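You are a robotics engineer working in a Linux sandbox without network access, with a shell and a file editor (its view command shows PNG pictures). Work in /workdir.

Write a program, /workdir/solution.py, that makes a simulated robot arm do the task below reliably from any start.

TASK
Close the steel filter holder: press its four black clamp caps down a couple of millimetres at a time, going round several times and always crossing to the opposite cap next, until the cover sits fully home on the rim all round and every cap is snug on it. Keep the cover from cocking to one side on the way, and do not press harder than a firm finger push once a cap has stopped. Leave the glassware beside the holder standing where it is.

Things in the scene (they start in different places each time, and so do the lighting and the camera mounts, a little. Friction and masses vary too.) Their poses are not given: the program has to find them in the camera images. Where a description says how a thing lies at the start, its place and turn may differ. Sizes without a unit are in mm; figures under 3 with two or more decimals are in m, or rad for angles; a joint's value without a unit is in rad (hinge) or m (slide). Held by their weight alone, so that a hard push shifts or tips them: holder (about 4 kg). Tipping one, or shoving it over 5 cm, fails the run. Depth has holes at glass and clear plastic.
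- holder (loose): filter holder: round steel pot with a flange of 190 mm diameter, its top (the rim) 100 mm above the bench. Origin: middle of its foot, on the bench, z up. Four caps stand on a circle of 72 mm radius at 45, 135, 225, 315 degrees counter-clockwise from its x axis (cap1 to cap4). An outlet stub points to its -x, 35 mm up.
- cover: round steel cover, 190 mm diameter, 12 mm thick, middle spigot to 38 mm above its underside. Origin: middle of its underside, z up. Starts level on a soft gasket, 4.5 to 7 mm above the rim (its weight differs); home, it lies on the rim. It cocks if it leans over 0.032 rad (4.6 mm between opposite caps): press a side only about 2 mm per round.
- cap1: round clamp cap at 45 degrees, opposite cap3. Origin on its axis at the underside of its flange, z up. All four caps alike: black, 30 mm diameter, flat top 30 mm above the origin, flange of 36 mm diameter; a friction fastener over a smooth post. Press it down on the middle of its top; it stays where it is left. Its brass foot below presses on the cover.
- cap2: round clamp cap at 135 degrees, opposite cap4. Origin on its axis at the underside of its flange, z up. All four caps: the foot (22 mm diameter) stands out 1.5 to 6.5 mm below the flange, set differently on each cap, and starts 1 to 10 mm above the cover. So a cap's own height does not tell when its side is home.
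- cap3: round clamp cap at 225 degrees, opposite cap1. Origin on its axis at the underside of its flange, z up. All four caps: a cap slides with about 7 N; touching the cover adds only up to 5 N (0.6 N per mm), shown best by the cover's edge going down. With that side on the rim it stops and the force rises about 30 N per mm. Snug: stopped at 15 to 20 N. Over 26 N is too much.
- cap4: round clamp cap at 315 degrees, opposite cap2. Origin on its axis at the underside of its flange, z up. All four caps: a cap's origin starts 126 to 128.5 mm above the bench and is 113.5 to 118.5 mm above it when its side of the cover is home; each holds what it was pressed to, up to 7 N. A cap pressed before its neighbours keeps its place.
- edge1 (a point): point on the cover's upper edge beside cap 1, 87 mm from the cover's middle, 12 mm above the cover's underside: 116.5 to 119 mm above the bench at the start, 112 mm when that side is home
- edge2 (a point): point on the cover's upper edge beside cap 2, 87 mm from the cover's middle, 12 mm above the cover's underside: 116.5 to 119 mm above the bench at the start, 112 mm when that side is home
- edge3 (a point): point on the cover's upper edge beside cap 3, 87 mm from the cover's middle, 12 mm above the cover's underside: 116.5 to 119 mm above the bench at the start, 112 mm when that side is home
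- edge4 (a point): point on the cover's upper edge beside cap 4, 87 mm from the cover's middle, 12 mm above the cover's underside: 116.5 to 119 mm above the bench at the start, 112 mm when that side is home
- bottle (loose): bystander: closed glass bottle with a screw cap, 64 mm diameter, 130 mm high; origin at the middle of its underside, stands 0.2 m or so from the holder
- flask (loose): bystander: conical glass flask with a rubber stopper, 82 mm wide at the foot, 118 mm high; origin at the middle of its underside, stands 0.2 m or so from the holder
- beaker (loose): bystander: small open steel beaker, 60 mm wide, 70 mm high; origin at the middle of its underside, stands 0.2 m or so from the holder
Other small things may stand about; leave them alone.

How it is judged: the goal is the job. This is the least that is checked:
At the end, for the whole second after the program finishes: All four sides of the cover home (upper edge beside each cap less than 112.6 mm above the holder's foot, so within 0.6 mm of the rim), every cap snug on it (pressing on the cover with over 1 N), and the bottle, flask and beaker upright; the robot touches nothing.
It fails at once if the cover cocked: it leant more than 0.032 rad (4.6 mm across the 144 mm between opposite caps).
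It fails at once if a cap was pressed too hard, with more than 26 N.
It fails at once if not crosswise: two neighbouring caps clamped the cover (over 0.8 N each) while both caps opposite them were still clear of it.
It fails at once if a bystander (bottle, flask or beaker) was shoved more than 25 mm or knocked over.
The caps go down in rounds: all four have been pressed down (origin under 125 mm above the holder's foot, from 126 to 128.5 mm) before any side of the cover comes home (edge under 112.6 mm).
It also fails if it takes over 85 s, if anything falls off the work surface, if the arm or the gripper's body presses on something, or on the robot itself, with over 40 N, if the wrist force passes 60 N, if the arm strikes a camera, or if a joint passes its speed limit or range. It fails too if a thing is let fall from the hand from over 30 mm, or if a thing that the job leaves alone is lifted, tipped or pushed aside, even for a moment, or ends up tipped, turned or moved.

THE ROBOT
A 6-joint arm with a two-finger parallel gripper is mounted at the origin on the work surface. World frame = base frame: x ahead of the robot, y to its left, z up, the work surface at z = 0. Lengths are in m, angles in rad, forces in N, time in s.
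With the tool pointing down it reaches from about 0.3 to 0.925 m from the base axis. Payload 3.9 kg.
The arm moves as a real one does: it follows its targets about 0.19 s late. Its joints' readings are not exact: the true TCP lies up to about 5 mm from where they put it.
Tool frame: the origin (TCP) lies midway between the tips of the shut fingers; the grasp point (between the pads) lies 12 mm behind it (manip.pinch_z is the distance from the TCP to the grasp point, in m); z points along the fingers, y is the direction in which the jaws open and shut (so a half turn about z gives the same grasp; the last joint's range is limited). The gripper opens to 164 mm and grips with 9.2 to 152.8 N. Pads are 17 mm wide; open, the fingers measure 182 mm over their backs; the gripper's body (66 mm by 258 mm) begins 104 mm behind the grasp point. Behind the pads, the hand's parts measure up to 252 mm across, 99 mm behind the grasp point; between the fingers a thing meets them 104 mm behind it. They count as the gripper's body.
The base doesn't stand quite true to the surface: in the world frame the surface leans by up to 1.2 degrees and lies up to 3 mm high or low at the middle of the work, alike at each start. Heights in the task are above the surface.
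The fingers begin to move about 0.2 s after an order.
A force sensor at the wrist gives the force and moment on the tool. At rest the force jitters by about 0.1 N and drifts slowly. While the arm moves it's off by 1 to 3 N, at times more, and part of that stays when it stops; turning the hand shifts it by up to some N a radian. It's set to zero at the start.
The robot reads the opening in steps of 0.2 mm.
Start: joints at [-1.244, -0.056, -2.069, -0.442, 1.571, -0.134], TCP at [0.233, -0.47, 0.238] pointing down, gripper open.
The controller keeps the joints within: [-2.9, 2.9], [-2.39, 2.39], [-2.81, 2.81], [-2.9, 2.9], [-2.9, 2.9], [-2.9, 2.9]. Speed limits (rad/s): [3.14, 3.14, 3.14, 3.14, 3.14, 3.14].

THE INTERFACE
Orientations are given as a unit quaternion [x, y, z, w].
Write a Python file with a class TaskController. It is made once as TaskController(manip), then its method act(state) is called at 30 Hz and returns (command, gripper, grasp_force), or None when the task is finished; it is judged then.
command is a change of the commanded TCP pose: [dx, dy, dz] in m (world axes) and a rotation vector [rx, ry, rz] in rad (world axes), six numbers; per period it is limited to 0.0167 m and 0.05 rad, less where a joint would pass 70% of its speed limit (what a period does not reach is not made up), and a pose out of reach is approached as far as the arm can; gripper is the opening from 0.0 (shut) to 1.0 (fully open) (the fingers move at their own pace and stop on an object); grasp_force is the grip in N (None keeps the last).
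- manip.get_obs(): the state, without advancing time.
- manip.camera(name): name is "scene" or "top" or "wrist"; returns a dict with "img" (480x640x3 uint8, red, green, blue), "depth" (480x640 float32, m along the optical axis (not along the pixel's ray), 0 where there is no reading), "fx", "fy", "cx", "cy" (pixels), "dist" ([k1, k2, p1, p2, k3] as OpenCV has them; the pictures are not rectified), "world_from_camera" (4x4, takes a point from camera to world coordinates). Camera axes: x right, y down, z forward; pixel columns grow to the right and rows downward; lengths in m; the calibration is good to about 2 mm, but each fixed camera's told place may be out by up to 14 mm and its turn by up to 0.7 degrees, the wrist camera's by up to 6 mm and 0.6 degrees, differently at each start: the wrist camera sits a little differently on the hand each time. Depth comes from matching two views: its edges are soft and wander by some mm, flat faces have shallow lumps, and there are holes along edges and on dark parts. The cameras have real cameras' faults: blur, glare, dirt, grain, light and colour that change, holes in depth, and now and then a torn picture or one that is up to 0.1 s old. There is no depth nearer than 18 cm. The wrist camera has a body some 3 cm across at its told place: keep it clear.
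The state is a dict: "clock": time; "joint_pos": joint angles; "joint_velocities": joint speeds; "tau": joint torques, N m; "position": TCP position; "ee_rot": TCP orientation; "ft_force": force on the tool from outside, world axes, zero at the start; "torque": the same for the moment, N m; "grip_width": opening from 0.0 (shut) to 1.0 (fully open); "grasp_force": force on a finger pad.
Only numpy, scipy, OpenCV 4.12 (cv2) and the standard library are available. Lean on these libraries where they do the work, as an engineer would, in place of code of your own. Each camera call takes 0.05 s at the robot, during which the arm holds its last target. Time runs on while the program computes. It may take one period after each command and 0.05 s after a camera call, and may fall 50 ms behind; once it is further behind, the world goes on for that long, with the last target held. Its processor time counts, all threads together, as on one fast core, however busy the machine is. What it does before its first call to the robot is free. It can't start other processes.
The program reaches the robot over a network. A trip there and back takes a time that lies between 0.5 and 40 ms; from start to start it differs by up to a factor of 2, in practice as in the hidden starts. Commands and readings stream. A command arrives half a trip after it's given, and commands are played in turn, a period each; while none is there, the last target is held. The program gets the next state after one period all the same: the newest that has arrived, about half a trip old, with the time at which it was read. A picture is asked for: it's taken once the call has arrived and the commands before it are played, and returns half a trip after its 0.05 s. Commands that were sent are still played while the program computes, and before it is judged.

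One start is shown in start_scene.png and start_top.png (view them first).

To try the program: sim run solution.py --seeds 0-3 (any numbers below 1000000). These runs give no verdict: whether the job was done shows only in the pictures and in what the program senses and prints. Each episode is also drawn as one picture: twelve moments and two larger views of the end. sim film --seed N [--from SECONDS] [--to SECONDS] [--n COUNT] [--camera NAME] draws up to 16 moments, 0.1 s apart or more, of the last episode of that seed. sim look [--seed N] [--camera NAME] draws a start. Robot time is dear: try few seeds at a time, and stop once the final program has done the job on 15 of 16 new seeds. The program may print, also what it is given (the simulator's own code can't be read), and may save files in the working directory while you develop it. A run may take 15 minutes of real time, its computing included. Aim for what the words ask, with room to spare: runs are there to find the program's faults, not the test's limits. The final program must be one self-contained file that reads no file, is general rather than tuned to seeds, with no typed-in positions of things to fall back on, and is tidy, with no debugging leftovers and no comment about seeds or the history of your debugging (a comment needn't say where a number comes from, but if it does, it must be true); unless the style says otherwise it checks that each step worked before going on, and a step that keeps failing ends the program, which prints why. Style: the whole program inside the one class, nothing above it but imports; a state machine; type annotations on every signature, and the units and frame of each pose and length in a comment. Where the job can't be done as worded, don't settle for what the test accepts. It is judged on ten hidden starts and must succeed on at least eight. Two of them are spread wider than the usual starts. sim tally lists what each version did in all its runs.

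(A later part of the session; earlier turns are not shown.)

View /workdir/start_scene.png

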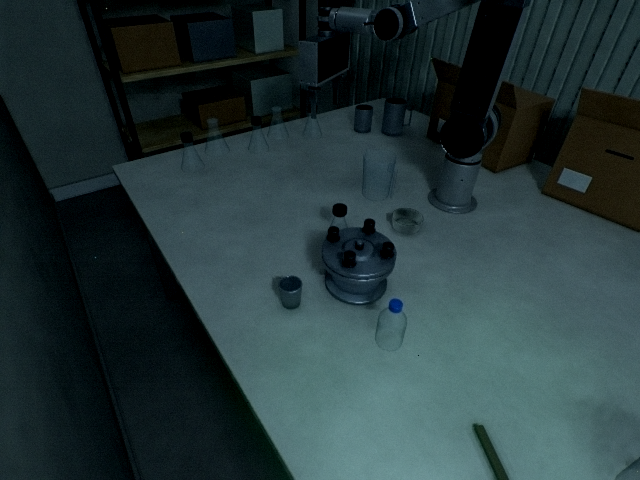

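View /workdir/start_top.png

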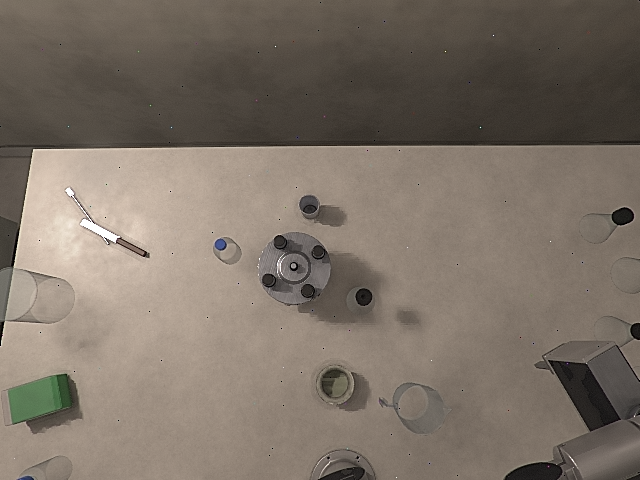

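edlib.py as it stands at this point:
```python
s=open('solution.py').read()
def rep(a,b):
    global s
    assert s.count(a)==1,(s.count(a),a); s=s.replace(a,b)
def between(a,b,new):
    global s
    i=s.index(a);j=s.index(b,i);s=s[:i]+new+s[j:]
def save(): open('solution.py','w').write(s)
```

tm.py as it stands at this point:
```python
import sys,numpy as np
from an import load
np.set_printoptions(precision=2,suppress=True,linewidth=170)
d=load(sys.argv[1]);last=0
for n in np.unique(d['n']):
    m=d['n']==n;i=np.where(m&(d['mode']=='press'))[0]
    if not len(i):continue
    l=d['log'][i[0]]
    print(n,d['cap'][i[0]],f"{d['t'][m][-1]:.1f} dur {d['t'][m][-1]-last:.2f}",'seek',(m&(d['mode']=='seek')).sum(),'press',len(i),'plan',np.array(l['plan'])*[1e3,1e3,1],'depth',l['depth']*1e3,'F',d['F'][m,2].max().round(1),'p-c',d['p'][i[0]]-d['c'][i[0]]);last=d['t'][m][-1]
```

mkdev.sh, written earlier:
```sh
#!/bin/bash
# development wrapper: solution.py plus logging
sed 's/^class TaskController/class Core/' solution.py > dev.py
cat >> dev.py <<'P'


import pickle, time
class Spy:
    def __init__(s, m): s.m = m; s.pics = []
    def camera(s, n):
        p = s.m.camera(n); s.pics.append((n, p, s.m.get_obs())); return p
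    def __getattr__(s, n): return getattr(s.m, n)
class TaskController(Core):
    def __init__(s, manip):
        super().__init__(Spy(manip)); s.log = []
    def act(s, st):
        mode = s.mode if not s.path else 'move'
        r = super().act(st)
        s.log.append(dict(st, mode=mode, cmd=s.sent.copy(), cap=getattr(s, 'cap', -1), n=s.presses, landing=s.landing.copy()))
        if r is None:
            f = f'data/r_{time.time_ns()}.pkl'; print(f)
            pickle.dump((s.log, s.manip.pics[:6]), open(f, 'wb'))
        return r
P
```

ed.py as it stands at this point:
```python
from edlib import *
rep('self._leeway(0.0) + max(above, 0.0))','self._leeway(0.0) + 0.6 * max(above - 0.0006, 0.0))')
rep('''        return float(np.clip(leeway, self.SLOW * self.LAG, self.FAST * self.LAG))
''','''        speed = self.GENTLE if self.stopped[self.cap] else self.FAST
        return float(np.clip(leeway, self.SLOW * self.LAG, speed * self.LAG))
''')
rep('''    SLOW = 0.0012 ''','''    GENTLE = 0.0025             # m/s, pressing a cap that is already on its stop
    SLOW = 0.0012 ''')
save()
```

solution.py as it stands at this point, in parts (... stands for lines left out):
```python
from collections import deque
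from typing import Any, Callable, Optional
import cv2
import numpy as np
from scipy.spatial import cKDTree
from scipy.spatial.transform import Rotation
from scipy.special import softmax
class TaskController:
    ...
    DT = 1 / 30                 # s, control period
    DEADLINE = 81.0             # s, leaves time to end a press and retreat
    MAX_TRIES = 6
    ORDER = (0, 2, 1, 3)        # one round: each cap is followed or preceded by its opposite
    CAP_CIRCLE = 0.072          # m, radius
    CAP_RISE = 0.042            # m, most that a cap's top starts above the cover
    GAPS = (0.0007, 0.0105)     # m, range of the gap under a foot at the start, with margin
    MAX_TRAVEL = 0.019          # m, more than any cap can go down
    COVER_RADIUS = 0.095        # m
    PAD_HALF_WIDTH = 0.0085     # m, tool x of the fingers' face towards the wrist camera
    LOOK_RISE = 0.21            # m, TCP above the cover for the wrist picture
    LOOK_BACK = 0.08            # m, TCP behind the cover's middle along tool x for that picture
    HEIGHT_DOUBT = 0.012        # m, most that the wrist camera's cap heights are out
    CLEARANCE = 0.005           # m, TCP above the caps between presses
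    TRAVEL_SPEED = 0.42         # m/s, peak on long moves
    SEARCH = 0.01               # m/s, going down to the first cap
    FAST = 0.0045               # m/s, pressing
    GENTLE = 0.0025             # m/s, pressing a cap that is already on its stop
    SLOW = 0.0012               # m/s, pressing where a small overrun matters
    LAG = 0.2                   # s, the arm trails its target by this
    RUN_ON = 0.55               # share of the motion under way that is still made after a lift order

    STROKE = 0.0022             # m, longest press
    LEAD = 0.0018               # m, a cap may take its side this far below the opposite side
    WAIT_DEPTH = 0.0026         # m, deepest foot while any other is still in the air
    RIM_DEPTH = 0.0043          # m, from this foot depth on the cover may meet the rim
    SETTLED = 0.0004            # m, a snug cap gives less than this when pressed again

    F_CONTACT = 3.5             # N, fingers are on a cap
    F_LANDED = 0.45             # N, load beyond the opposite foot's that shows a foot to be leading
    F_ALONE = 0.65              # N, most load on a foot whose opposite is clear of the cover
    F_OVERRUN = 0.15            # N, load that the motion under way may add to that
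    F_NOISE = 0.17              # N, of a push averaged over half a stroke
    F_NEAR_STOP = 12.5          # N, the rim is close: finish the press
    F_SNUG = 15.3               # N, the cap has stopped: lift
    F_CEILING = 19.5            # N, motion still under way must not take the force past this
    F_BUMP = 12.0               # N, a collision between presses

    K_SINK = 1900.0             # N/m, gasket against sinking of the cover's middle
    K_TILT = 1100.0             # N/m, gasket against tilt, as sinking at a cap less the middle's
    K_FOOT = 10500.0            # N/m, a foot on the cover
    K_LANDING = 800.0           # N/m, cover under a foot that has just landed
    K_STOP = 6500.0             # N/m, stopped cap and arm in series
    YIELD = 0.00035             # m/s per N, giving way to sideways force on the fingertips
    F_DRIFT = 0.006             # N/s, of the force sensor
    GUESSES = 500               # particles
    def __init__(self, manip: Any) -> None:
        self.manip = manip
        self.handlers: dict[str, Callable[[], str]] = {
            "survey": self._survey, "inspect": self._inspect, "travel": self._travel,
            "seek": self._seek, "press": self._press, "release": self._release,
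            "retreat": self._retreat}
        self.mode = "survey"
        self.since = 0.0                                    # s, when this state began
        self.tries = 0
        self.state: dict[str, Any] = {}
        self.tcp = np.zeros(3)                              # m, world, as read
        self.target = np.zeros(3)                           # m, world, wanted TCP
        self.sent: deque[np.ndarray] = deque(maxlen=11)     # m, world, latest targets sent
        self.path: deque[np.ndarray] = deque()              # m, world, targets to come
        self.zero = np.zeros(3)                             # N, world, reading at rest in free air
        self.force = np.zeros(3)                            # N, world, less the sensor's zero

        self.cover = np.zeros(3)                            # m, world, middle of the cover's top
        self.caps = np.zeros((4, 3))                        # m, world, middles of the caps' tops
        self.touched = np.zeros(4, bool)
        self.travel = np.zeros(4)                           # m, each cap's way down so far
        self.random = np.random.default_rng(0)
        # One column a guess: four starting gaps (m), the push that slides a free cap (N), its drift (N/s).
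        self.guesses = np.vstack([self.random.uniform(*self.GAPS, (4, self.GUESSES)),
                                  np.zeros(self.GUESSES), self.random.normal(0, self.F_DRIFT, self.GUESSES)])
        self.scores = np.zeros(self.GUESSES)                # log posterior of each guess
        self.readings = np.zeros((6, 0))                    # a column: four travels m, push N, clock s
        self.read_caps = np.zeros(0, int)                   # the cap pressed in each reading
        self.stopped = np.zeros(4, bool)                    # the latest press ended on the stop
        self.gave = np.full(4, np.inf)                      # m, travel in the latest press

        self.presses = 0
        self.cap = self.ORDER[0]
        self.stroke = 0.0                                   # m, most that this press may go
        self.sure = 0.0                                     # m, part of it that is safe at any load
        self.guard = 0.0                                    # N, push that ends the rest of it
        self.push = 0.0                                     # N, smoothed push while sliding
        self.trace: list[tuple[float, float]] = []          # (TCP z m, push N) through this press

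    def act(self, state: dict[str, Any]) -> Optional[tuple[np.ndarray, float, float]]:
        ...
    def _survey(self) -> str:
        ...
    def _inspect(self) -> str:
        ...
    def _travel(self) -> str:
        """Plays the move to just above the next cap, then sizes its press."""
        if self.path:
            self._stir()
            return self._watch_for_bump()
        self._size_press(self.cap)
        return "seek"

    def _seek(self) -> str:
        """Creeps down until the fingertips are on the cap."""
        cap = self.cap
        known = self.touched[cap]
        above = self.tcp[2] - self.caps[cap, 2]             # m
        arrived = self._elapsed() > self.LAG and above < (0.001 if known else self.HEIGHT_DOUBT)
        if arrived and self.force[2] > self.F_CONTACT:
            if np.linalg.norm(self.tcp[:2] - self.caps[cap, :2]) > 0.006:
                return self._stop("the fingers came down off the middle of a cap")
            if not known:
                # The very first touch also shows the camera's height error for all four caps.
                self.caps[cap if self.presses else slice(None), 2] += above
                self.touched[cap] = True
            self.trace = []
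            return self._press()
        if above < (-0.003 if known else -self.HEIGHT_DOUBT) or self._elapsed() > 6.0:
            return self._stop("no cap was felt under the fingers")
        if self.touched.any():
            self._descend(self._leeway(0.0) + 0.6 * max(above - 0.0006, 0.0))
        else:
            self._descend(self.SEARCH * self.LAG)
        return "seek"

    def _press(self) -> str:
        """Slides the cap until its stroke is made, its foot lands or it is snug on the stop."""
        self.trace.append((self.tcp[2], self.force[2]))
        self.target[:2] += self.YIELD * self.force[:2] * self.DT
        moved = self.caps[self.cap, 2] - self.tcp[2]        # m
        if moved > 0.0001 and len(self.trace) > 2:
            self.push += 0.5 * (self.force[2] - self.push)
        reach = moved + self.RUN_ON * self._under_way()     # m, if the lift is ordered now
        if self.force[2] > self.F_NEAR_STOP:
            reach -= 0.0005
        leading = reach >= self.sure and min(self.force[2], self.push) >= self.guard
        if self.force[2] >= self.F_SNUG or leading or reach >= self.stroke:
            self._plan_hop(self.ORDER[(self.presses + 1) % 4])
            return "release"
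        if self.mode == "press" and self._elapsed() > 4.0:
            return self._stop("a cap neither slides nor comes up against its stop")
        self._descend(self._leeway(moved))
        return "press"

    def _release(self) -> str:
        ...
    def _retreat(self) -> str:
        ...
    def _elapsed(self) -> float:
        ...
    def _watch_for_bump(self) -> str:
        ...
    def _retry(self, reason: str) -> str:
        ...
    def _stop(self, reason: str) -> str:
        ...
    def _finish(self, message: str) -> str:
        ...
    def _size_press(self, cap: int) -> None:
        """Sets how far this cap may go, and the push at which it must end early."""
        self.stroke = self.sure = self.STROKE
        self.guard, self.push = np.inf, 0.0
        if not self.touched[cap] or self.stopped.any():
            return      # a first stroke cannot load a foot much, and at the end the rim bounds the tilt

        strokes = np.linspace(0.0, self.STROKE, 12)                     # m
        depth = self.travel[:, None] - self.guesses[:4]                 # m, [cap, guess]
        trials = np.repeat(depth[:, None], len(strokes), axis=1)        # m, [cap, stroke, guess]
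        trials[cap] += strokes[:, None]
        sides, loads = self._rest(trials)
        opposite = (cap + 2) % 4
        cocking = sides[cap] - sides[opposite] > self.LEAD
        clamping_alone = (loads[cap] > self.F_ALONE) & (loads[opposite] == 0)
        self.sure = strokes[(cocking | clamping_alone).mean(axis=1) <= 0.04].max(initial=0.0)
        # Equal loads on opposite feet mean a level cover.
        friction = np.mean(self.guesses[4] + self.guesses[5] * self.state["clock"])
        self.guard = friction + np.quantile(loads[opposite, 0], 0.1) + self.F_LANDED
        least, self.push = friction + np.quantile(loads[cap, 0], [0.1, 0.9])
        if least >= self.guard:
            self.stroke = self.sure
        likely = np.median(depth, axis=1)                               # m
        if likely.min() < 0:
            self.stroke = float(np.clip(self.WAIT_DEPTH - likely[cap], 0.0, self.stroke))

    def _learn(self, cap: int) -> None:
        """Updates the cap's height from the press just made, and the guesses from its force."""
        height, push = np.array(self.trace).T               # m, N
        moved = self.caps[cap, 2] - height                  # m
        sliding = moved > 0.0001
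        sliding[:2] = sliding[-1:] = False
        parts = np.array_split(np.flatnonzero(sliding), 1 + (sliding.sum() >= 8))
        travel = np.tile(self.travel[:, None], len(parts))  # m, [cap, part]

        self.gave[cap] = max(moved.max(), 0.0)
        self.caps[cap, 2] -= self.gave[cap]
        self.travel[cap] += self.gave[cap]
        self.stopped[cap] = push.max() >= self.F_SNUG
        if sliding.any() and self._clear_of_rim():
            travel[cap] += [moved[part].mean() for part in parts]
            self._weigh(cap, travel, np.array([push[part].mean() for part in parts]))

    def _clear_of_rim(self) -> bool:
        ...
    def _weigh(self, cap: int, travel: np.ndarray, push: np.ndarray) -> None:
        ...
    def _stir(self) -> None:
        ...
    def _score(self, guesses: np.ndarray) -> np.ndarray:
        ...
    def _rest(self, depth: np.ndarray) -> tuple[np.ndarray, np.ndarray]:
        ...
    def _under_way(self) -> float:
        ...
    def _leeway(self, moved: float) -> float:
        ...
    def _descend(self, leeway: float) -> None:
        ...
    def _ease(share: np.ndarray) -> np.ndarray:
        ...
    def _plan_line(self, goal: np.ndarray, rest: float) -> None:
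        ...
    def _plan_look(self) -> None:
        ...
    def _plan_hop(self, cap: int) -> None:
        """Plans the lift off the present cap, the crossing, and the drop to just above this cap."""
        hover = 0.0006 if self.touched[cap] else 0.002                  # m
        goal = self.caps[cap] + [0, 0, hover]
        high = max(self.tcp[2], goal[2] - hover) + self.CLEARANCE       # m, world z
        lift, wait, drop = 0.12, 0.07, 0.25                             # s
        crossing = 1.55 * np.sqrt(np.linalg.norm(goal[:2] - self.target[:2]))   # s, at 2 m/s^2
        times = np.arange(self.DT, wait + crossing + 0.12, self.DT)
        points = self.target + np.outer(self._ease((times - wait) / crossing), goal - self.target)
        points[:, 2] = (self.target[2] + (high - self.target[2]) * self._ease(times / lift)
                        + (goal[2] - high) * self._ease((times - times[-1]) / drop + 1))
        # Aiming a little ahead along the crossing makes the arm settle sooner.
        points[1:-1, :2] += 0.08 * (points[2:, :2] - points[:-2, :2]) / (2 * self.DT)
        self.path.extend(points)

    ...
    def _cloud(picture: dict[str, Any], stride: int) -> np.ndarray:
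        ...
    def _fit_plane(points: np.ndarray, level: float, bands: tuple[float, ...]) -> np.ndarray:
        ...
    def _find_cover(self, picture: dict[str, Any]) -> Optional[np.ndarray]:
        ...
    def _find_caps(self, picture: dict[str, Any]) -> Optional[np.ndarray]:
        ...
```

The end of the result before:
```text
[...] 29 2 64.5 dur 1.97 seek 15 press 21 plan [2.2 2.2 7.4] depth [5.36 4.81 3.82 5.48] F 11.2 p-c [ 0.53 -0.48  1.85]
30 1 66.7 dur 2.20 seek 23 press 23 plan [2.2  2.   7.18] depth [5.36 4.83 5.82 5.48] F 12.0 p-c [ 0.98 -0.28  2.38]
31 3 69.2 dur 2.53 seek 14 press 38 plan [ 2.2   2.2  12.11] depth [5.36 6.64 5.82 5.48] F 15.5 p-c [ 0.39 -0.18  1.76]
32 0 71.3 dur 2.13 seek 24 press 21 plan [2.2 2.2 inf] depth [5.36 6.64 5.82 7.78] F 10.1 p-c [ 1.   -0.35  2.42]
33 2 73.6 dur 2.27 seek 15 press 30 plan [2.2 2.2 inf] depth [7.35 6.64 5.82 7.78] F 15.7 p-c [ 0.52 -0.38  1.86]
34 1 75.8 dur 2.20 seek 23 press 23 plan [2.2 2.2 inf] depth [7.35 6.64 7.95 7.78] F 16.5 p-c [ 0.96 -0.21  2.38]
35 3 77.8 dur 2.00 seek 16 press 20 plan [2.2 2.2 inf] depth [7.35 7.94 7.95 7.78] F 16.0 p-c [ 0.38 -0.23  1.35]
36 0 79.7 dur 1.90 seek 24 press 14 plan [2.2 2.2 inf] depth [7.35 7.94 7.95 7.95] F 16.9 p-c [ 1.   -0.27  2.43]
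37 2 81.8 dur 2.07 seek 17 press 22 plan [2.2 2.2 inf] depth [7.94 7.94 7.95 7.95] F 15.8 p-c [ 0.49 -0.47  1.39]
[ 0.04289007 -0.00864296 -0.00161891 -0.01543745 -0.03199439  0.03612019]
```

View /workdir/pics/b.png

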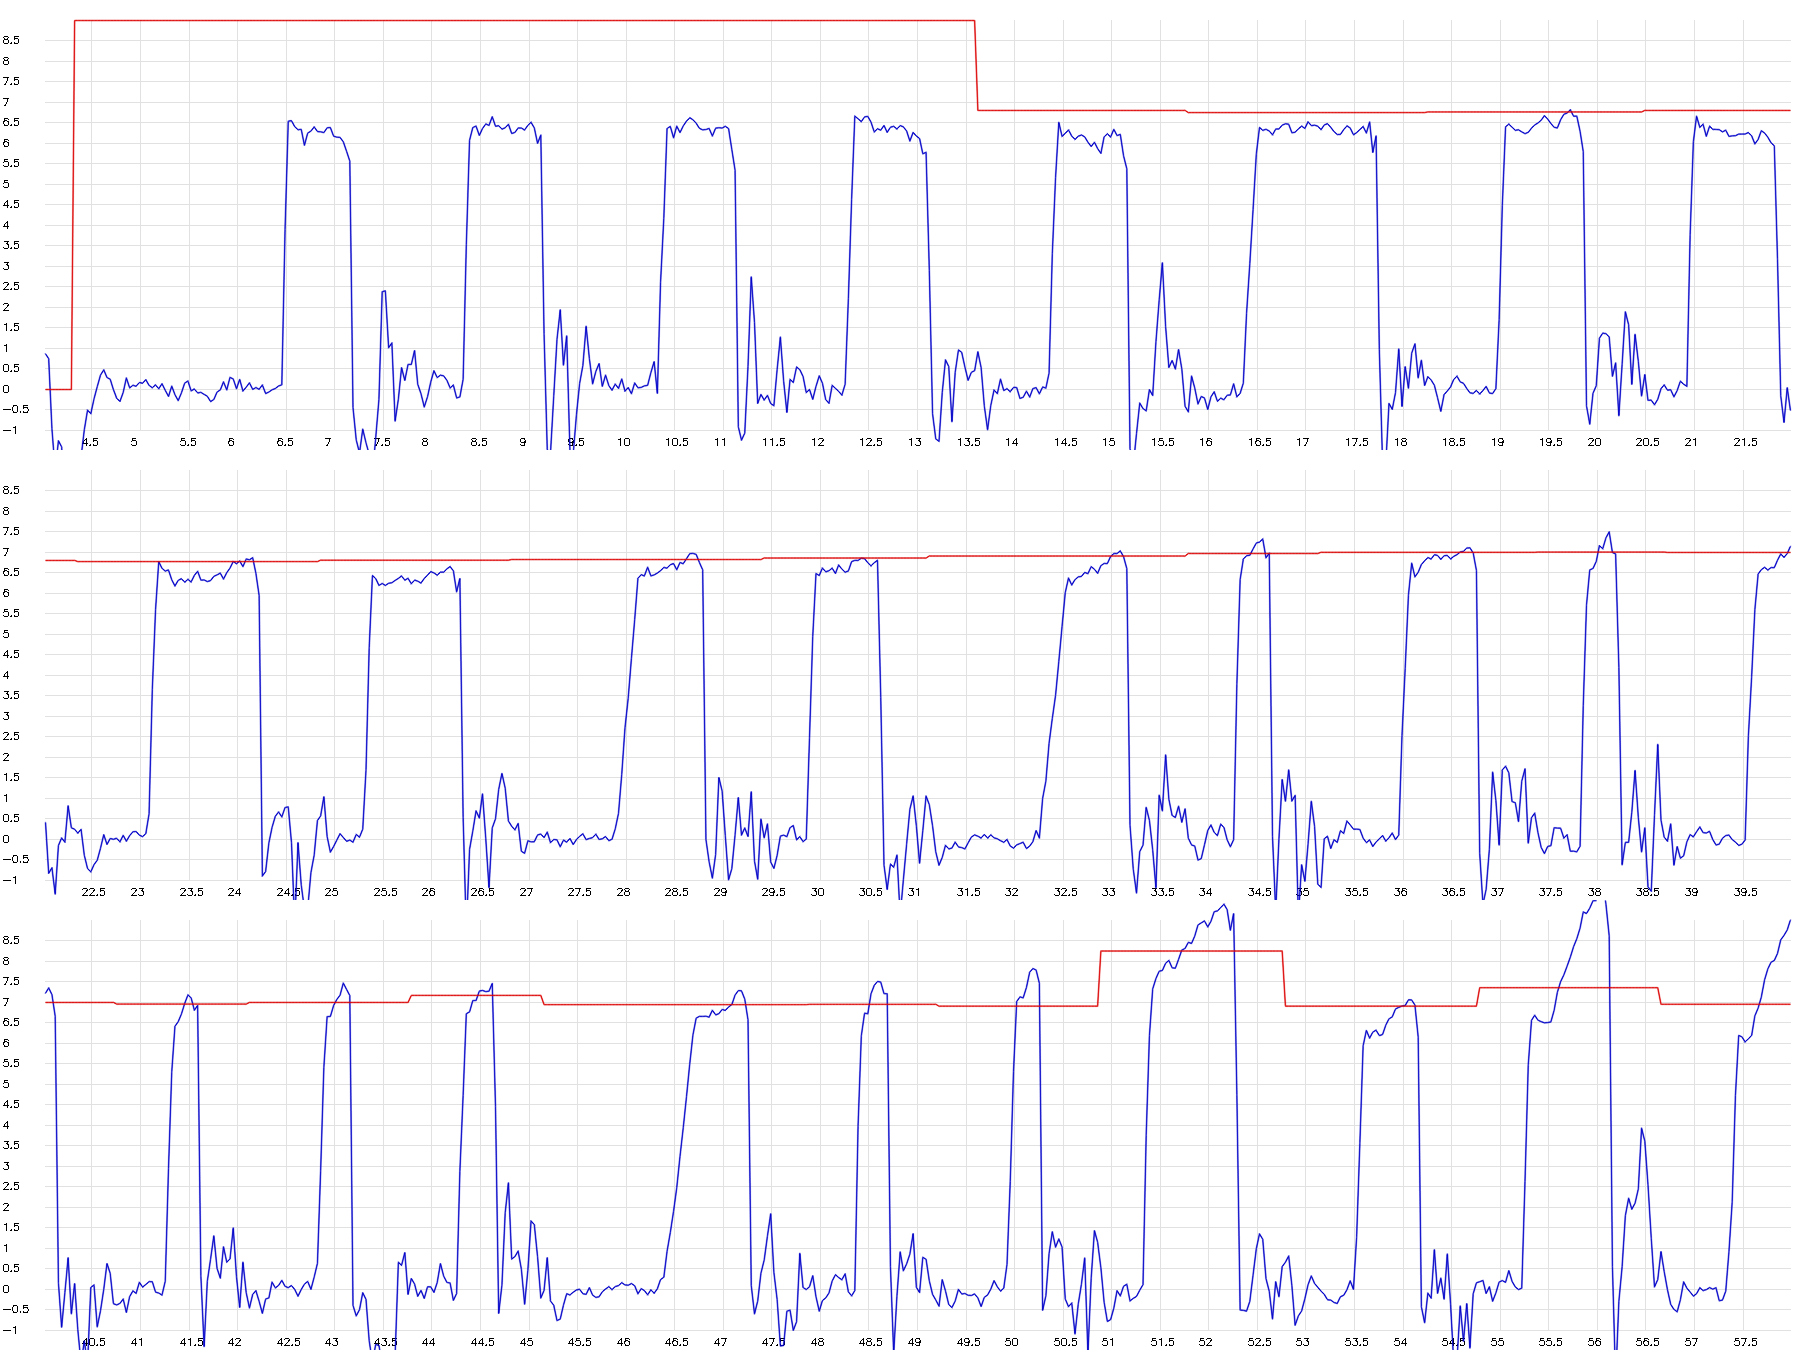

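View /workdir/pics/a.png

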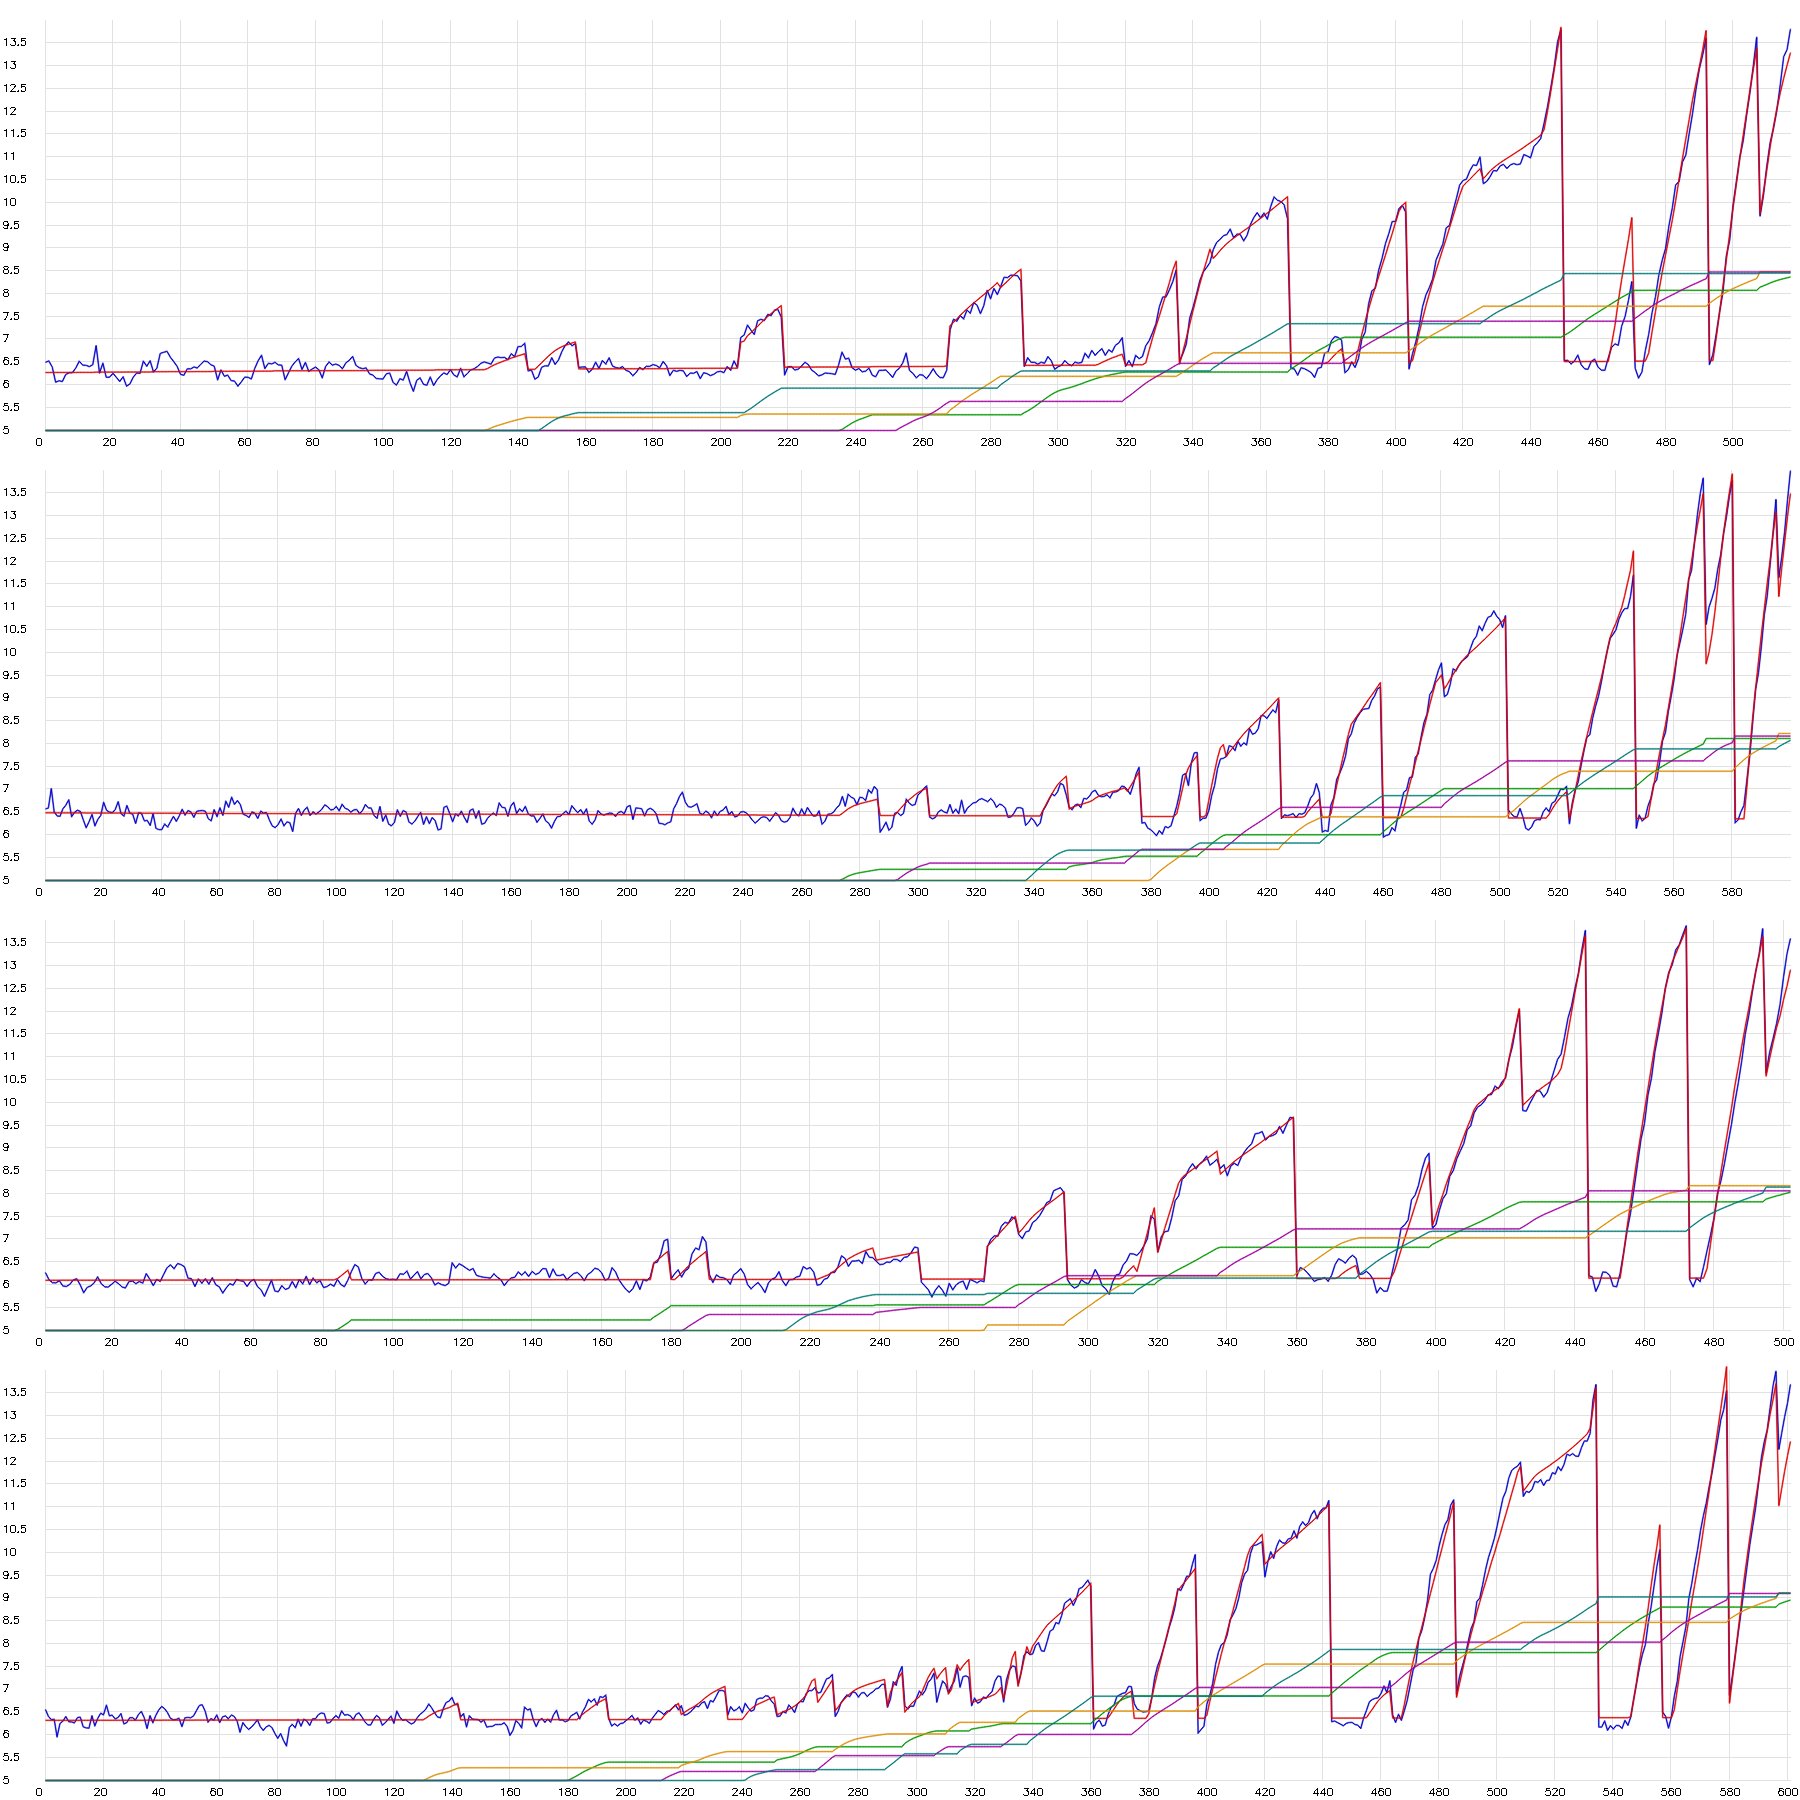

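```bash
cd /workdir; cat > ed.py <<'E'
from edlib import *
between('        cocking = sides','        # Equal loads','''        cocking = sides[cap] - sides[opposite] > self.LEAD
        alone = (loads > self.F_ALONE) & (np.roll(loads, 2, axis=0) == 0)
        one_sided = alone[cap] & (alone[cap - 1] | alone[opposite - 1])
        early = alone[cap] & (sides[opposite] - trials[opposite] > self.STROKE / 2)
        self.sure = strokes[(cocking | one_sided | early).mean(axis=1) <= self.RISK].max(initial=0.0)
''')
rep('LEAD = 0.0018 ','LEAD = 0.0021 ')
rep('''    GUESSES =''','''    RISK = 0.05                 # share of the guesses that may object to a stroke
    GUESSES =''')
between('        if self.touched.any():\n            self._descend','        return "seek"','''        self._descend(self._leeway(0.0) if self.touched.any() else self.SEARCH * self.LAG)
''')
rep('''            self.trace = []
''','''            self.slack[cap] = np.clip(self.tcp[2] - self.target[2] - self._under_way(), 0.0, 0.0015)
            self.trace = []
''')
rep('''        self.travel = np.zeros(4) ''','''        self.slack = np.zeros(4)                            # m, joint friction holds the TCP this high
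        self.travel = np.zeros(4) ''')
between('        hover = 0.0006','        lift, wait','''        hover = 0.0004 - self.slack[cap] if self.touched[cap] else 0.0012       # m
        goal = self.caps[cap] + [0, 0, hover]
        high = max(self.tcp[2], self.caps[cap, 2]) + self.CLEARANCE     # m, world z
''')
save()
E
python3 ed.py; ./mkdev.sh; mv data/r_* old/; python3 off.py 300 1; python3 off.py 200 1.2 hard; sim run dev.py --seeds 8,9,6; python3 audit.py data/r_*; python3 tm.py $(ls data/r_* | tail -1)
```

```text
time [48.47 57.26 62.05 67.04 69.17 71.67] 159
presses [24.  29.9 32.  35.1 36.  38. ] 96
tilt [1.14 1.44 1.77 2.18 2.64 2.72] 178
cross [0.   0.   0.2  0.54 0.69 0.76] 294
Fmax [15.68 16.24 16.79 17.33 17.75 18.08] 174
Lmin [6.84 7.19 7.35 7.46 7.52 7.57] 269
gap [-0.5  -0.4  -0.31 -0.24 -0.21 -0.2 ] 257
bad [] notclosed []
time [48.03 56.25 64.95 68.83 72.61 75.93] 89
presses [25.  30.  34.5 36.  39.  41. ] 89
tilt [1.11 1.38 1.75 2.19 2.48 2.87] 134
cross [0.   0.   0.16 0.63 0.72 0.75] 153
Fmax [15.8  16.25 16.85 17.41 17.85 18.03] 173
Lmin [6.93 7.19 7.36 7.47 7.51 7.57] 60
gap [-0.49 -0.4  -0.3  -0.24 -0.21 -0.2 ] 176
bad [] notclosed []
seed 8: ran (76.82 s)
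  peaks (forces smoothed over 0.04 s; joint_speed as a share of its limit): {'wrist_N': 17.66, 'joint_speed': 0.32}
  printed:
    Closed after 34 presses: all four caps are on their stops and last gave at most 0.21 mm.
    data/r_1799225167127347120.pkl
seed 9: ran (71.54 s)
  peaks (forces smoothed over 0.04 s; joint_speed as a share of its limit): {'wrist_N': 17.76, 'joint_speed': 0.32}
  printed:
    Closed after 33 presses: all four caps are on their stops and last gave at most 0.17 mm.
    data/r_1799225158629212824.pkl
seed 6: ran (69.48 s)
  peaks (forces smoothed over 0.04 s; joint_speed as a share of its limit): {'wrist_N': 18.77, 'joint_speed': 0.34}
  printed:
    Closed after 35 presses: all four caps are on their stops and last gave at most 0.11 mm.
    data/r_1799225157204493450.pkl
seed 6 drawn, picture: /workdir/pics/film_23_6.png
seed 8 drawn, picture: /workdir/pics/film_23_8.png
seed 9 drawn, picture: /workdir/pics/film_23_9.png
3 run
data/r_1799225157204493450.pkl T=68.2 n=36 tilt=1.35mm cross=0.32N rms=0.16 |F|max=18.9 last4 [15.9  16.41 16.29 16.07] gave [0.11 0.01 0.07 0.  ] maxstroke 2.17
    fit fr,kz,kt,kc,kr,H,drift [6.45 1.8  1.22 9.81 6.25 5.19 0.1 ] depth@end [6.37 6.39 6.5  6.45] travel [13.14 15.4  13.79 13.  ]
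    strokes [2.1 2.1 2.1 2.1 2.1 2.1 2.1 2.1 2.1 2.1 2.1 2.2 1.1 1.4 2.1 1.4 0.5 1.3 2.1 1.  1.9 2.1 2.1 2.  2.1 2.  2.  2.  1.2 0.6 0.7 0.  0.1 0.  0.1 0. ]
data/r_1799225158629212824.pkl T=70.2 n=47 tilt=1.52mm cross=0.00N rms=0.18 |F|max=17.7 last4 [15.92 15.81  6.34 16.25] gave [0.   0.12 0.   0.  ] maxstroke 2.11
    fit fr,kz,kt,kc,kr,H,drift [ 6.12  1.74  0.99 10.65  3.16  5.21 -0.01] depth@end [6.53 6.6  6.51 6.59] travel [ 9.98 14.52 10.98 10.86]
    strokes [2.  2.  0.1 2.  2.1 0.  2.  2.1 0.  0.1 2.  2.1 0.1 0.4 2.  0.1 2.  2.1 0.  1.8 0.8 0.1 1.9 1.  0.2 0.2 1.9 0.  1.2 2.1 0.1 2.  1.8 0.1 1.9 1.6 0.1 2.  1.5 0.  0.6 0.2
 0.  0.  0.1 0.  0. ]
data/r_1799225167127347120.pkl T=75.5 n=43 tilt=1.81mm cross=0.42N rms=0.17 |F|max=17.7 last4 [16.13  6.53 16.28 15.92] gave [0.21 0.   0.01 0.1 ] maxstroke 2.19
    fit fr,kz,kt,kc,kr,H,drift [ 6.35  1.78  1.06 11.24  4.72  6.99  0.33] depth@end [8.17 8.19 8.27 8.23] travel [13.61 11.22 14.36 13.24]
    strokes [2.1 2.1 2.1 2.1 2.1 2.2 0.2 1.5 2.1 0.1 2.1 2.1 0.4 1.9 0.  0.8 1.1 0.1 0.8 2.1 0.1 1.5 2.  0.1 1.9 2.1 1.9 2.1 2.  2.  1.9 2.  2.  0.7 1.2 0.7 0.  0.  0.1 0.2 0.  0.
 0.1]
0 0 7.2 dur 7.15 seek 65 press 16 plan [2.2 2.2 inf] depth [-6.17 -5.6  -5.56 -5.06] F 6.6 p-c [ 0.39 -0.38  2.37]
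1 2 9.3 dur 2.20 seek 24 press 19 plan [2.2 2.2 inf] depth [-3.82 -5.5  -5.67 -5.44] F 6.6 p-c [ 0.39 -0.37  1.7 ]
2 1 11.6 dur 2.23 seek 28 press 19 plan [2.2 2.2 inf] depth [-3.9  -5.86 -3.5  -5.49] F 6.5 p-c [ 0.85 -0.25  2.23]
3 3 13.8 dur 2.20 seek 24 press 19 plan [2.2 2.2 inf] depth [-3.95 -4.13 -3.61 -5.79] F 6.5 p-c [ 0.38 -0.38  1.7 ]
4 0 16.1 dur 2.33 seek 17 press 33 plan [2.2  0.8  6.75] depth [-3.95 -3.81 -3.77 -3.84] F 6.5 p-c [ 0.52 -0.35  1.99]
5 2 18.2 dur 2.07 seek 15 press 24 plan [2.2  0.6  6.75] depth [-2.59 -3.99 -3.54 -3.78] F 6.5 p-c [ 0.59 -0.48  1.87]
6 1 20.4 dur 2.27 seek 8 press 40 plan [2.2  0.6  6.74] depth [-2.79 -3.6  -2.61 -3.9 ] F 6.9 p-c [-0.21 -0.6   1.48]
7 3 22.5 dur 2.07 seek 15 press 24 plan [2.2  1.   6.78] depth [-3.08 -1.33 -2.73 -3.71] F 6.5 p-c [ 0.47 -0.21  1.86]
8 0 24.9 dur 2.33 seek 12 press 38 plan [2.2  0.8  6.79] depth [-3.   -1.28 -2.6  -2.76] F 6.8 p-c [ 0.13 -0.53  1.75]
9 2 26.9 dur 2.00 seek 14 press 23 plan [2.2  0.8  6.82] depth [-1.04 -2.01 -2.65 -2.7 ] F 6.8 p-c [ 0.62 -0.44  1.92]
10 1 29.3 dur 2.43 seek 17 press 36 plan [2.2  0.   6.82] depth [-0.99 -1.96 -1.73 -2.67] F 6.8 p-c [ 0.22 -0.43  1.03]
11 3 31.1 dur 1.83 seek 14 press 17 plan [2.2  2.   6.84] depth [-0.76  0.85 -1.44 -3.06] F 7.1 p-c [ 0.47 -0.18  1.89]
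12 0 33.4 dur 2.30 seek 17 press 33 plan [2.2  0.2  6.87] depth [-1.15  0.77 -1.36  0.44] F 7.0 p-c [ 0.26 -0.41  1.21]
13 2 34.9 dur 1.50 seek 13 press 9 plan [2.2 1.2 6.9] depth [ 0.66  0.7  -1.55  0.48] F 7.6 p-c [ 0.58 -0.48  1.89]
14 1 36.9 dur 1.93 seek 15 press 23 plan [2.2  0.4  6.93] depth [0.67 0.62 1.34 0.44] F 7.4 p-c [ 0.28 -0.43  1.64]
15 3 38.8 dur 1.93 seek 14 press 20 plan [2.2 2.2 7.4] depth [1.21 1.75 1.26 0.62] F 8.9 p-c [ 0.52 -0.17  1.94]
16 0 40.7 dur 1.93 seek 13 press 26 plan [2.2  1.6  6.88] depth [1.48 1.84 1.22 2.91] F 7.4 p-c [ 0.16 -0.49  1.71]
17 2 42.6 dur 1.90 seek 14 press 20 plan [2.2  2.2  7.51] depth [3.09 1.92 1.23 2.91] F 9.2 p-c [ 0.63 -0.44  1.94]
18 1 44.8 dur 2.13 seek 13 press 31 plan [2.2  2.2  6.86] depth [3.12 1.94 3.24 2.95] F 9.5 p-c [ 0.19 -0.46  1.78]
19 3 46.8 dur 2.03 seek 13 press 24 plan [2.2 2.2 9.8] depth [3.05 3.87 3.21 2.94] F 10.6 p-c [ 0.47 -0.14  1.9 ]
20 0 48.8 dur 2.03 seek 14 press 28 plan [2.2  2.   6.92] depth [3.04 3.87 3.21 5.05] F 7.5 p-c [ 0.26 -0.46  1.81]
21 2 50.8 dur 1.93 seek 13 press 22 plan [2.2  2.2  7.53] depth [4.9  3.86 3.21 5.06] F 10.9 p-c [ 0.61 -0.47  1.93]
22 1 53.0 dur 2.20 seek 13 press 33 plan [2.2  2.2  7.14] depth [4.91 3.87 5.27 5.05] F 11.0 p-c [ 0.17 -0.48  1.76]
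23 3 55.0 dur 2.10 seek 14 press 25 plan [ 2.2  2.2 11.3] depth [4.91 5.86 5.27 5.08] F 12.3 p-c [ 0.54 -0.16  1.97]
24 0 57.0 dur 2.00 seek 13 press 28 plan [2.2  2.   6.96] depth [4.91 5.87 5.28 7.11] F 7.3 p-c [ 0.18 -0.51  1.77]
25 2 59.0 dur 1.97 seek 13 press 23 plan [2.2  2.2  7.57] depth [6.78 5.87 5.27 7.1 ] F 12.7 p-c [ 0.6  -0.45  1.93]
26 1 61.4 dur 2.40 seek 13 press 39 plan [2.2  2.2  7.45] depth [6.8  5.88 7.26 7.1 ] F 16.3 p-c [ 0.16 -0.46  1.76]
27 3 63.1 dur 1.70 seek 13 press 14 plan [2.2 2.2 inf] depth [6.8  7.84 7.26 7.1 ] F 16.3 p-c [ 0.48 -0.14  1.92]
28 0 65.2 dur 2.13 seek 14 press 31 plan [2.2 2.2 inf] depth [6.8  7.84 7.26 7.8 ] F 16.2 p-c [ 0.24 -0.46  1.8 ]
29 2 66.9 dur 1.63 seek 14 press 12 plan [2.2 2.2 inf] depth [7.95 7.84 7.26 7.8 ] F 16.2 p-c [ 0.71 -0.43  2.03]
30 1 69.1 dur 2.23 seek 7 press 40 plan [2.2 2.2 inf] depth [7.95 7.84 7.99 7.8 ] F 16.0 p-c [-0.34 -0.66  1.19]
31 3 71.0 dur 1.93 seek 12 press 22 plan [2.2 2.2 inf] depth [7.95 7.98 7.99 7.8 ] F 16.1 p-c [ 0.41 -0.09  1.52]
32 0 73.0 dur 1.97 seek 6 press 34 plan [2.2 2.2 inf] depth [7.95 7.98 7.99 8.02] F 16.3 p-c [-0.62 -0.94  1.1 ]
33 2 74.8 dur 1.73 seek 12 press 17 plan [2.2 2.2 inf] depth [7.96 7.98 7.99 8.02] F 15.9 p-c [ 0.6  -0.46  1.55]
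```

```bash
cd /workdir; cat > ed.py <<'E'
from edlib import *
rep('''            self.slack[cap] = np.clip(self.tcp[2] - self.target[2] - self._under_way(), 0.0, 0.0015)
''','')
rep('''        self.slack = np.zeros(4)                            # m, joint friction holds the TCP this high
''','')
rep('0.0004 - self.slack[cap] if self.touched[cap] else 0.0012       # m','0.0004 if self.touched[cap] else 0.0015                 # m')
rep('''        self._descend(self._leeway(0.0) if self.touched.any() else self.SEARCH * self.LAG)
''','''        if not self.touched.any():
            self._descend(self.SEARCH * self.LAG)
        elif self.sure > 0.0005 and self.peak[cap] < self.F_NEAR_STOP:
            self._descend(self._leeway(0.0) + max(above - 0.0001, 0.0))     # may arrive briskly
        else:
            self._descend(self._leeway(0.0) + 0.7 * max(above - 0.0005, 0.0))
''')
rep('''        self.target[:2] += self.YIELD * self.force[:2] * self.DT
''','''        if self.force[2] > self.F_YIELD:
            self.target[:2] += self.YIELD * self.force[:2] * self.DT
''')
rep('''    F_NEAR_STOP =''','''    F_YIELD = 10.0              # N, above this push the hand gives way sideways
    F_NEAR_STOP =''')
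rep('''        self.stopped = np.zeros(4, bool) ''','''        self.peak = np.zeros(4)                             # N, most push in the latest press
        self.stopped = np.zeros(4, bool) ''')
rep('''        self.stopped[cap] = push.max() >= self.F_SNUG
''','''        self.peak[cap] = push.max()
        self.stopped = self.peak >= self.F_SNUG
''')
rep('GENTLE = 0.0025','GENTLE = 0.003 ')
save()
E
python3 ed.py; ./mkdev.sh; mv data/r_* old/; sim run dev.py --seeds 8,9,6; python3 audit.py data/r_*; python3 tm.py $(ls data/r_* | tail -1)
```

```text
seed 8: ran (65.78 s)
  peaks (forces smoothed over 0.04 s; joint_speed as a share of its limit): {'wrist_N': 18.63, 'joint_speed': 0.32}
  printed:
    Closed after 32 presses: all four caps are on their stops and last gave at most 0.22 mm.
    data/r_1799225271778008208.pkl
seed 9: ran (62.08 s)
  peaks (forces smoothed over 0.04 s; joint_speed as a share of its limit): {'wrist_N': 18.49, 'joint_speed': 0.32}
  printed:
    Closed after 32 presses: all four caps are on their stops and last gave at most 0.23 mm.
    data/r_1799225267444847148.pkl
seed 6: ran (56.62 s)
  peaks (forces smoothed over 0.04 s; joint_speed as a share of its limit): {'wrist_N': 19.67, 'joint_speed': 0.34}
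  printed:
    Closed after 32 presses: all four caps are on their stops and last gave at most 0.23 mm.
    data/r_1799225260315158297.pkl
seed 6 drawn, picture: /workdir/pics/film_26_6.png
seed 8 drawn, picture: /workdir/pics/film_26_8.png
seed 9 drawn, picture: /workdir/pics/film_26_9.png
3 run
data/r_1799225260315158297.pkl T=55.3 n=32 tilt=1.80mm cross=0.14N rms=0.18 |F|max=20.1 last4 [16.28 16.34 17.22 16.3 ] gave [0.2  0.23 0.19 0.11] maxstroke 2.31
    fit fr,kz,kt,kc,kr,H,drift [ 6.44  1.88  1.08  9.4   4.6   5.22 -0.44] depth@end [6.54 6.48 6.63 6.66] travel [13.18 15.19 13.66 12.98]
    strokes [2.3 2.3 2.  2.2 2.1 2.2 2.2 2.2 2.2 2.2 2.2 2.2 1.1 1.9 2.2 1.9 1.6 1.1 2.2 1.1 1.6 2.2 2.2 1.8 2.1 1.5 2.  1.4 0.2 0.2 0.2 0.1]
data/r_1799225267444847148.pkl T=60.8 n=34 tilt=1.71mm cross=0.00N rms=0.16 |F|max=18.5 last4 [16.28 15.83 15.88 16.52] gave [0.13 0.23 0.   0.13] maxstroke 2.23
    fit fr,kz,kt,kc,kr,H,drift [6.18 1.73 1.3  9.84 3.46 5.09 0.05] depth@end [6.48 6.55 6.5  6.61] travel [ 9.98 14.53 10.97 10.83]
    strokes [2.1 2.  0.1 2.  2.2 2.1 2.1 0.  2.1 2.2 0.1 1.3 2.2 1.4 0.7 1.8 2.2 1.1 0.9 0.1 2.1 0.3 1.7 2.1 2.  2.1 2.2 1.2 1.9 1.4 0.1 0.2 0.  0.1]
data/r_1799225271778008208.pkl T=64.5 n=32 tilt=1.90mm cross=0.42N rms=0.18 |F|max=18.8 last4 [16.78 16.28 16.47 16.51] gave [0.12 0.22 0.   0.12] maxstroke 2.24
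    fit fr,kz,kt,kc,kr,H,drift [ 6.43  1.76  1.26 10.81  5.29  7.09  0.54] depth@end [8.26 8.27 8.37 8.38] travel [13.65 11.23 14.25 13.12]
    strokes [2.2 2.1 2.2 2.1 2.2 2.2 1.7 2.2 1.9 2.2 0.4 1.8 0.8 2.2 1.8 2.2 2.2 2.2 2.  2.  2.1 2.1 2.  2.  2.1 1.  1.3 0.7 0.1 0.2 0.  0.1]
0 0 7.1 dur 7.08 seek 65 press 14 plan [2.2 2.2 inf] depth [-6.17 -5.6  -5.56 -5.06] F 6.6 p-c [ 0.33 -0.4   2.37]
1 2 8.7 dur 1.63 seek 12 press 14 plan [2.2 2.2 inf] depth [-3.92 -5.48 -5.58 -5.56] F 6.9 p-c [ 0.58 -0.59  2.1 ]
2 1 10.4 dur 1.70 seek 16 press 15 plan [2.2 2.2 inf] depth [-3.6  -5.65 -3.16 -5.3 ] F 6.8 p-c [ 0.9  -0.34  2.48]
3 3 12.0 dur 1.60 seek 12 press 13 plan [2.2 2.2 inf] depth [-3.97 -3.81 -3.37 -5.6 ] F 6.5 p-c [ 0.43 -0.08  2.17]
4 0 13.8 dur 1.83 seek 17 press 18 plan [2.2  0.8  6.81] depth [-4.13 -3.65 -3.7  -3.75] F 6.5 p-c [ 0.91 -0.41  2.48]
5 2 15.5 dur 1.63 seek 11 press 15 plan [2.2  0.6  6.79] depth [-2.72 -3.29 -3.82 -3.56] F 6.4 p-c [ 0.66 -0.52  2.14]
6 1 17.7 dur 2.23 seek 25 press 22 plan [2.2  0.4  6.78] depth [-2.51 -3.6  -2.72 -3.76] F 7.0 p-c [ 0.87 -0.26  2.15]
7 3 19.4 dur 1.63 seek 11 press 15 plan [2.2  1.   6.81] depth [-2.9  -1.26 -3.07 -3.61] F 6.6 p-c [ 0.48 -0.1   2.13]
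8 0 21.1 dur 1.80 seek 17 press 17 plan [2.2  0.6  6.81] depth [-2.78 -1.04 -2.7  -2.22] F 6.9 p-c [ 0.89 -0.36  2.46]
9 2 22.8 dur 1.60 seek 11 press 14 plan [2.2  1.2  6.82] depth [-0.14 -1.4  -2.78 -2.36] F 6.8 p-c [ 0.66 -0.49  2.14]
10 1 25.2 dur 2.43 seek 40 press 13 plan [2.2  0.   6.83] depth [-0.14 -1.03 -1.69 -2.67] F 6.9 p-c [ 0.67 -0.33  1.42]
11 3 26.6 dur 1.47 seek 11 press 10 plan [2.2  1.8  6.83] depth [ 0.64  0.92 -1.65 -2.84] F 7.3 p-c [ 0.44 -0.08  2.06]
12 0 29.0 dur 2.33 seek 35 press 15 plan [2.2  0.2  6.85] depth [ 0.28  0.87 -1.11  1.16] F 6.9 p-c [ 0.72 -0.35  1.62]
13 2 30.6 dur 1.63 seek 11 press 15 plan [2.2  2.2  6.85] depth [ 1.64  0.96 -1.48  1.18] F 8.5 p-c [ 0.61 -0.51  2.05]
14 1 32.4 dur 1.77 seek 14 press 19 plan [2.2  1.8  6.85] depth [1.7  1.17 2.7  1.18] F 7.4 p-c [ 0.45 -0.38  2.03]
15 3 34.0 dur 1.63 seek 11 press 14 plan [2.2  2.2  7.63] depth [1.82 3.04 2.66 1.16] F 9.2 p-c [ 0.5  -0.11  2.17]
16 0 35.9 dur 1.90 seek 14 press 24 plan [2.2  2.2  6.82] depth [1.8  3.03 2.65 3.34] F 8.6 p-c [ 0.4  -0.43  1.97]
17 2 37.5 dur 1.63 seek 11 press 15 plan [2.2  2.2  9.03] depth [3.94 2.97 2.65 3.32] F 10.2 p-c [ 0.74 -0.46  2.25]
18 1 39.4 dur 1.83 seek 14 press 21 plan [2.2  2.   6.89] depth [3.9  2.95 4.84 3.3 ] F 7.9 p-c [ 0.46 -0.4   2.05]
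19 3 41.0 dur 1.67 seek 11 press 15 plan [2.2  2.2  7.76] depth [3.9  4.96 4.83 3.31] F 10.8 p-c [ 0.52 -0.09  2.19]
20 0 43.0 dur 1.93 seek 14 press 25 plan [2.2 2.2 6.9] depth [3.89 4.96 4.83 5.33] F 10.3 p-c [ 0.36 -0.45  1.94]
21 2 44.8 dur 1.83 seek 11 press 21 plan [ 2.2   2.2  10.68] depth [6.   4.94 4.85 5.35] F 12.4 p-c [ 0.85 -0.44  2.32]
22 1 46.7 dur 1.87 seek 13 press 23 plan [2.2 2.  6.9] depth [5.99 4.94 6.89 5.34] F 8.1 p-c [ 0.28 -0.44  1.87]
23 3 48.5 dur 1.77 seek 11 press 18 plan [2.2  2.2  8.16] depth [5.99 6.92 6.9  5.33] F 12.7 p-c [ 0.52 -0.09  2.21]
24 0 50.6 dur 2.20 seek 13 press 34 plan [2.2  2.2  7.08] depth [5.98 6.92 6.9  7.32] F 16.3 p-c [ 0.24 -0.48  1.81]
25 2 52.2 dur 1.53 seek 11 press 12 plan [2.2 2.2 inf] depth [8.12 6.92 6.9  7.32] F 16.1 p-c [ 0.86 -0.44  2.33]
26 1 54.1 dur 1.93 seek 13 press 25 plan [2.2 2.2 inf] depth [8.12 6.92 7.93 7.32] F 16.6 p-c [ 0.27 -0.44  1.86]
27 3 55.8 dur 1.63 seek 13 press 12 plan [2.2 2.2 inf] depth [8.12 8.17 7.93 7.32] F 16.3 p-c [ 0.52 -0.15  1.94]
28 0 58.1 dur 2.40 seek 15 press 38 plan [2.2 2.2 inf] depth [8.12 8.17 7.93 8.01] F 16.8 p-c [ 0.22 -0.44  1.46]
29 2 59.9 dur 1.70 seek 13 press 15 plan [2.2 2.2 inf] depth [8.24 8.17 7.93 8.01] F 16.3 p-c [ 0.56 -0.48  1.63]
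30 1 62.1 dur 2.23 seek 16 press 31 plan [2.2 2.2 inf] depth [8.24 8.17 8.15 8.01] F 16.5 p-c [ 0.25 -0.47  1.49]
31 3 63.7 dur 1.63 seek 13 press 12 plan [2.2 2.2 inf] depth [8.24 8.17 8.15 8.01] F 16.5 p-c [ 0.38 -0.19  1.58]
```

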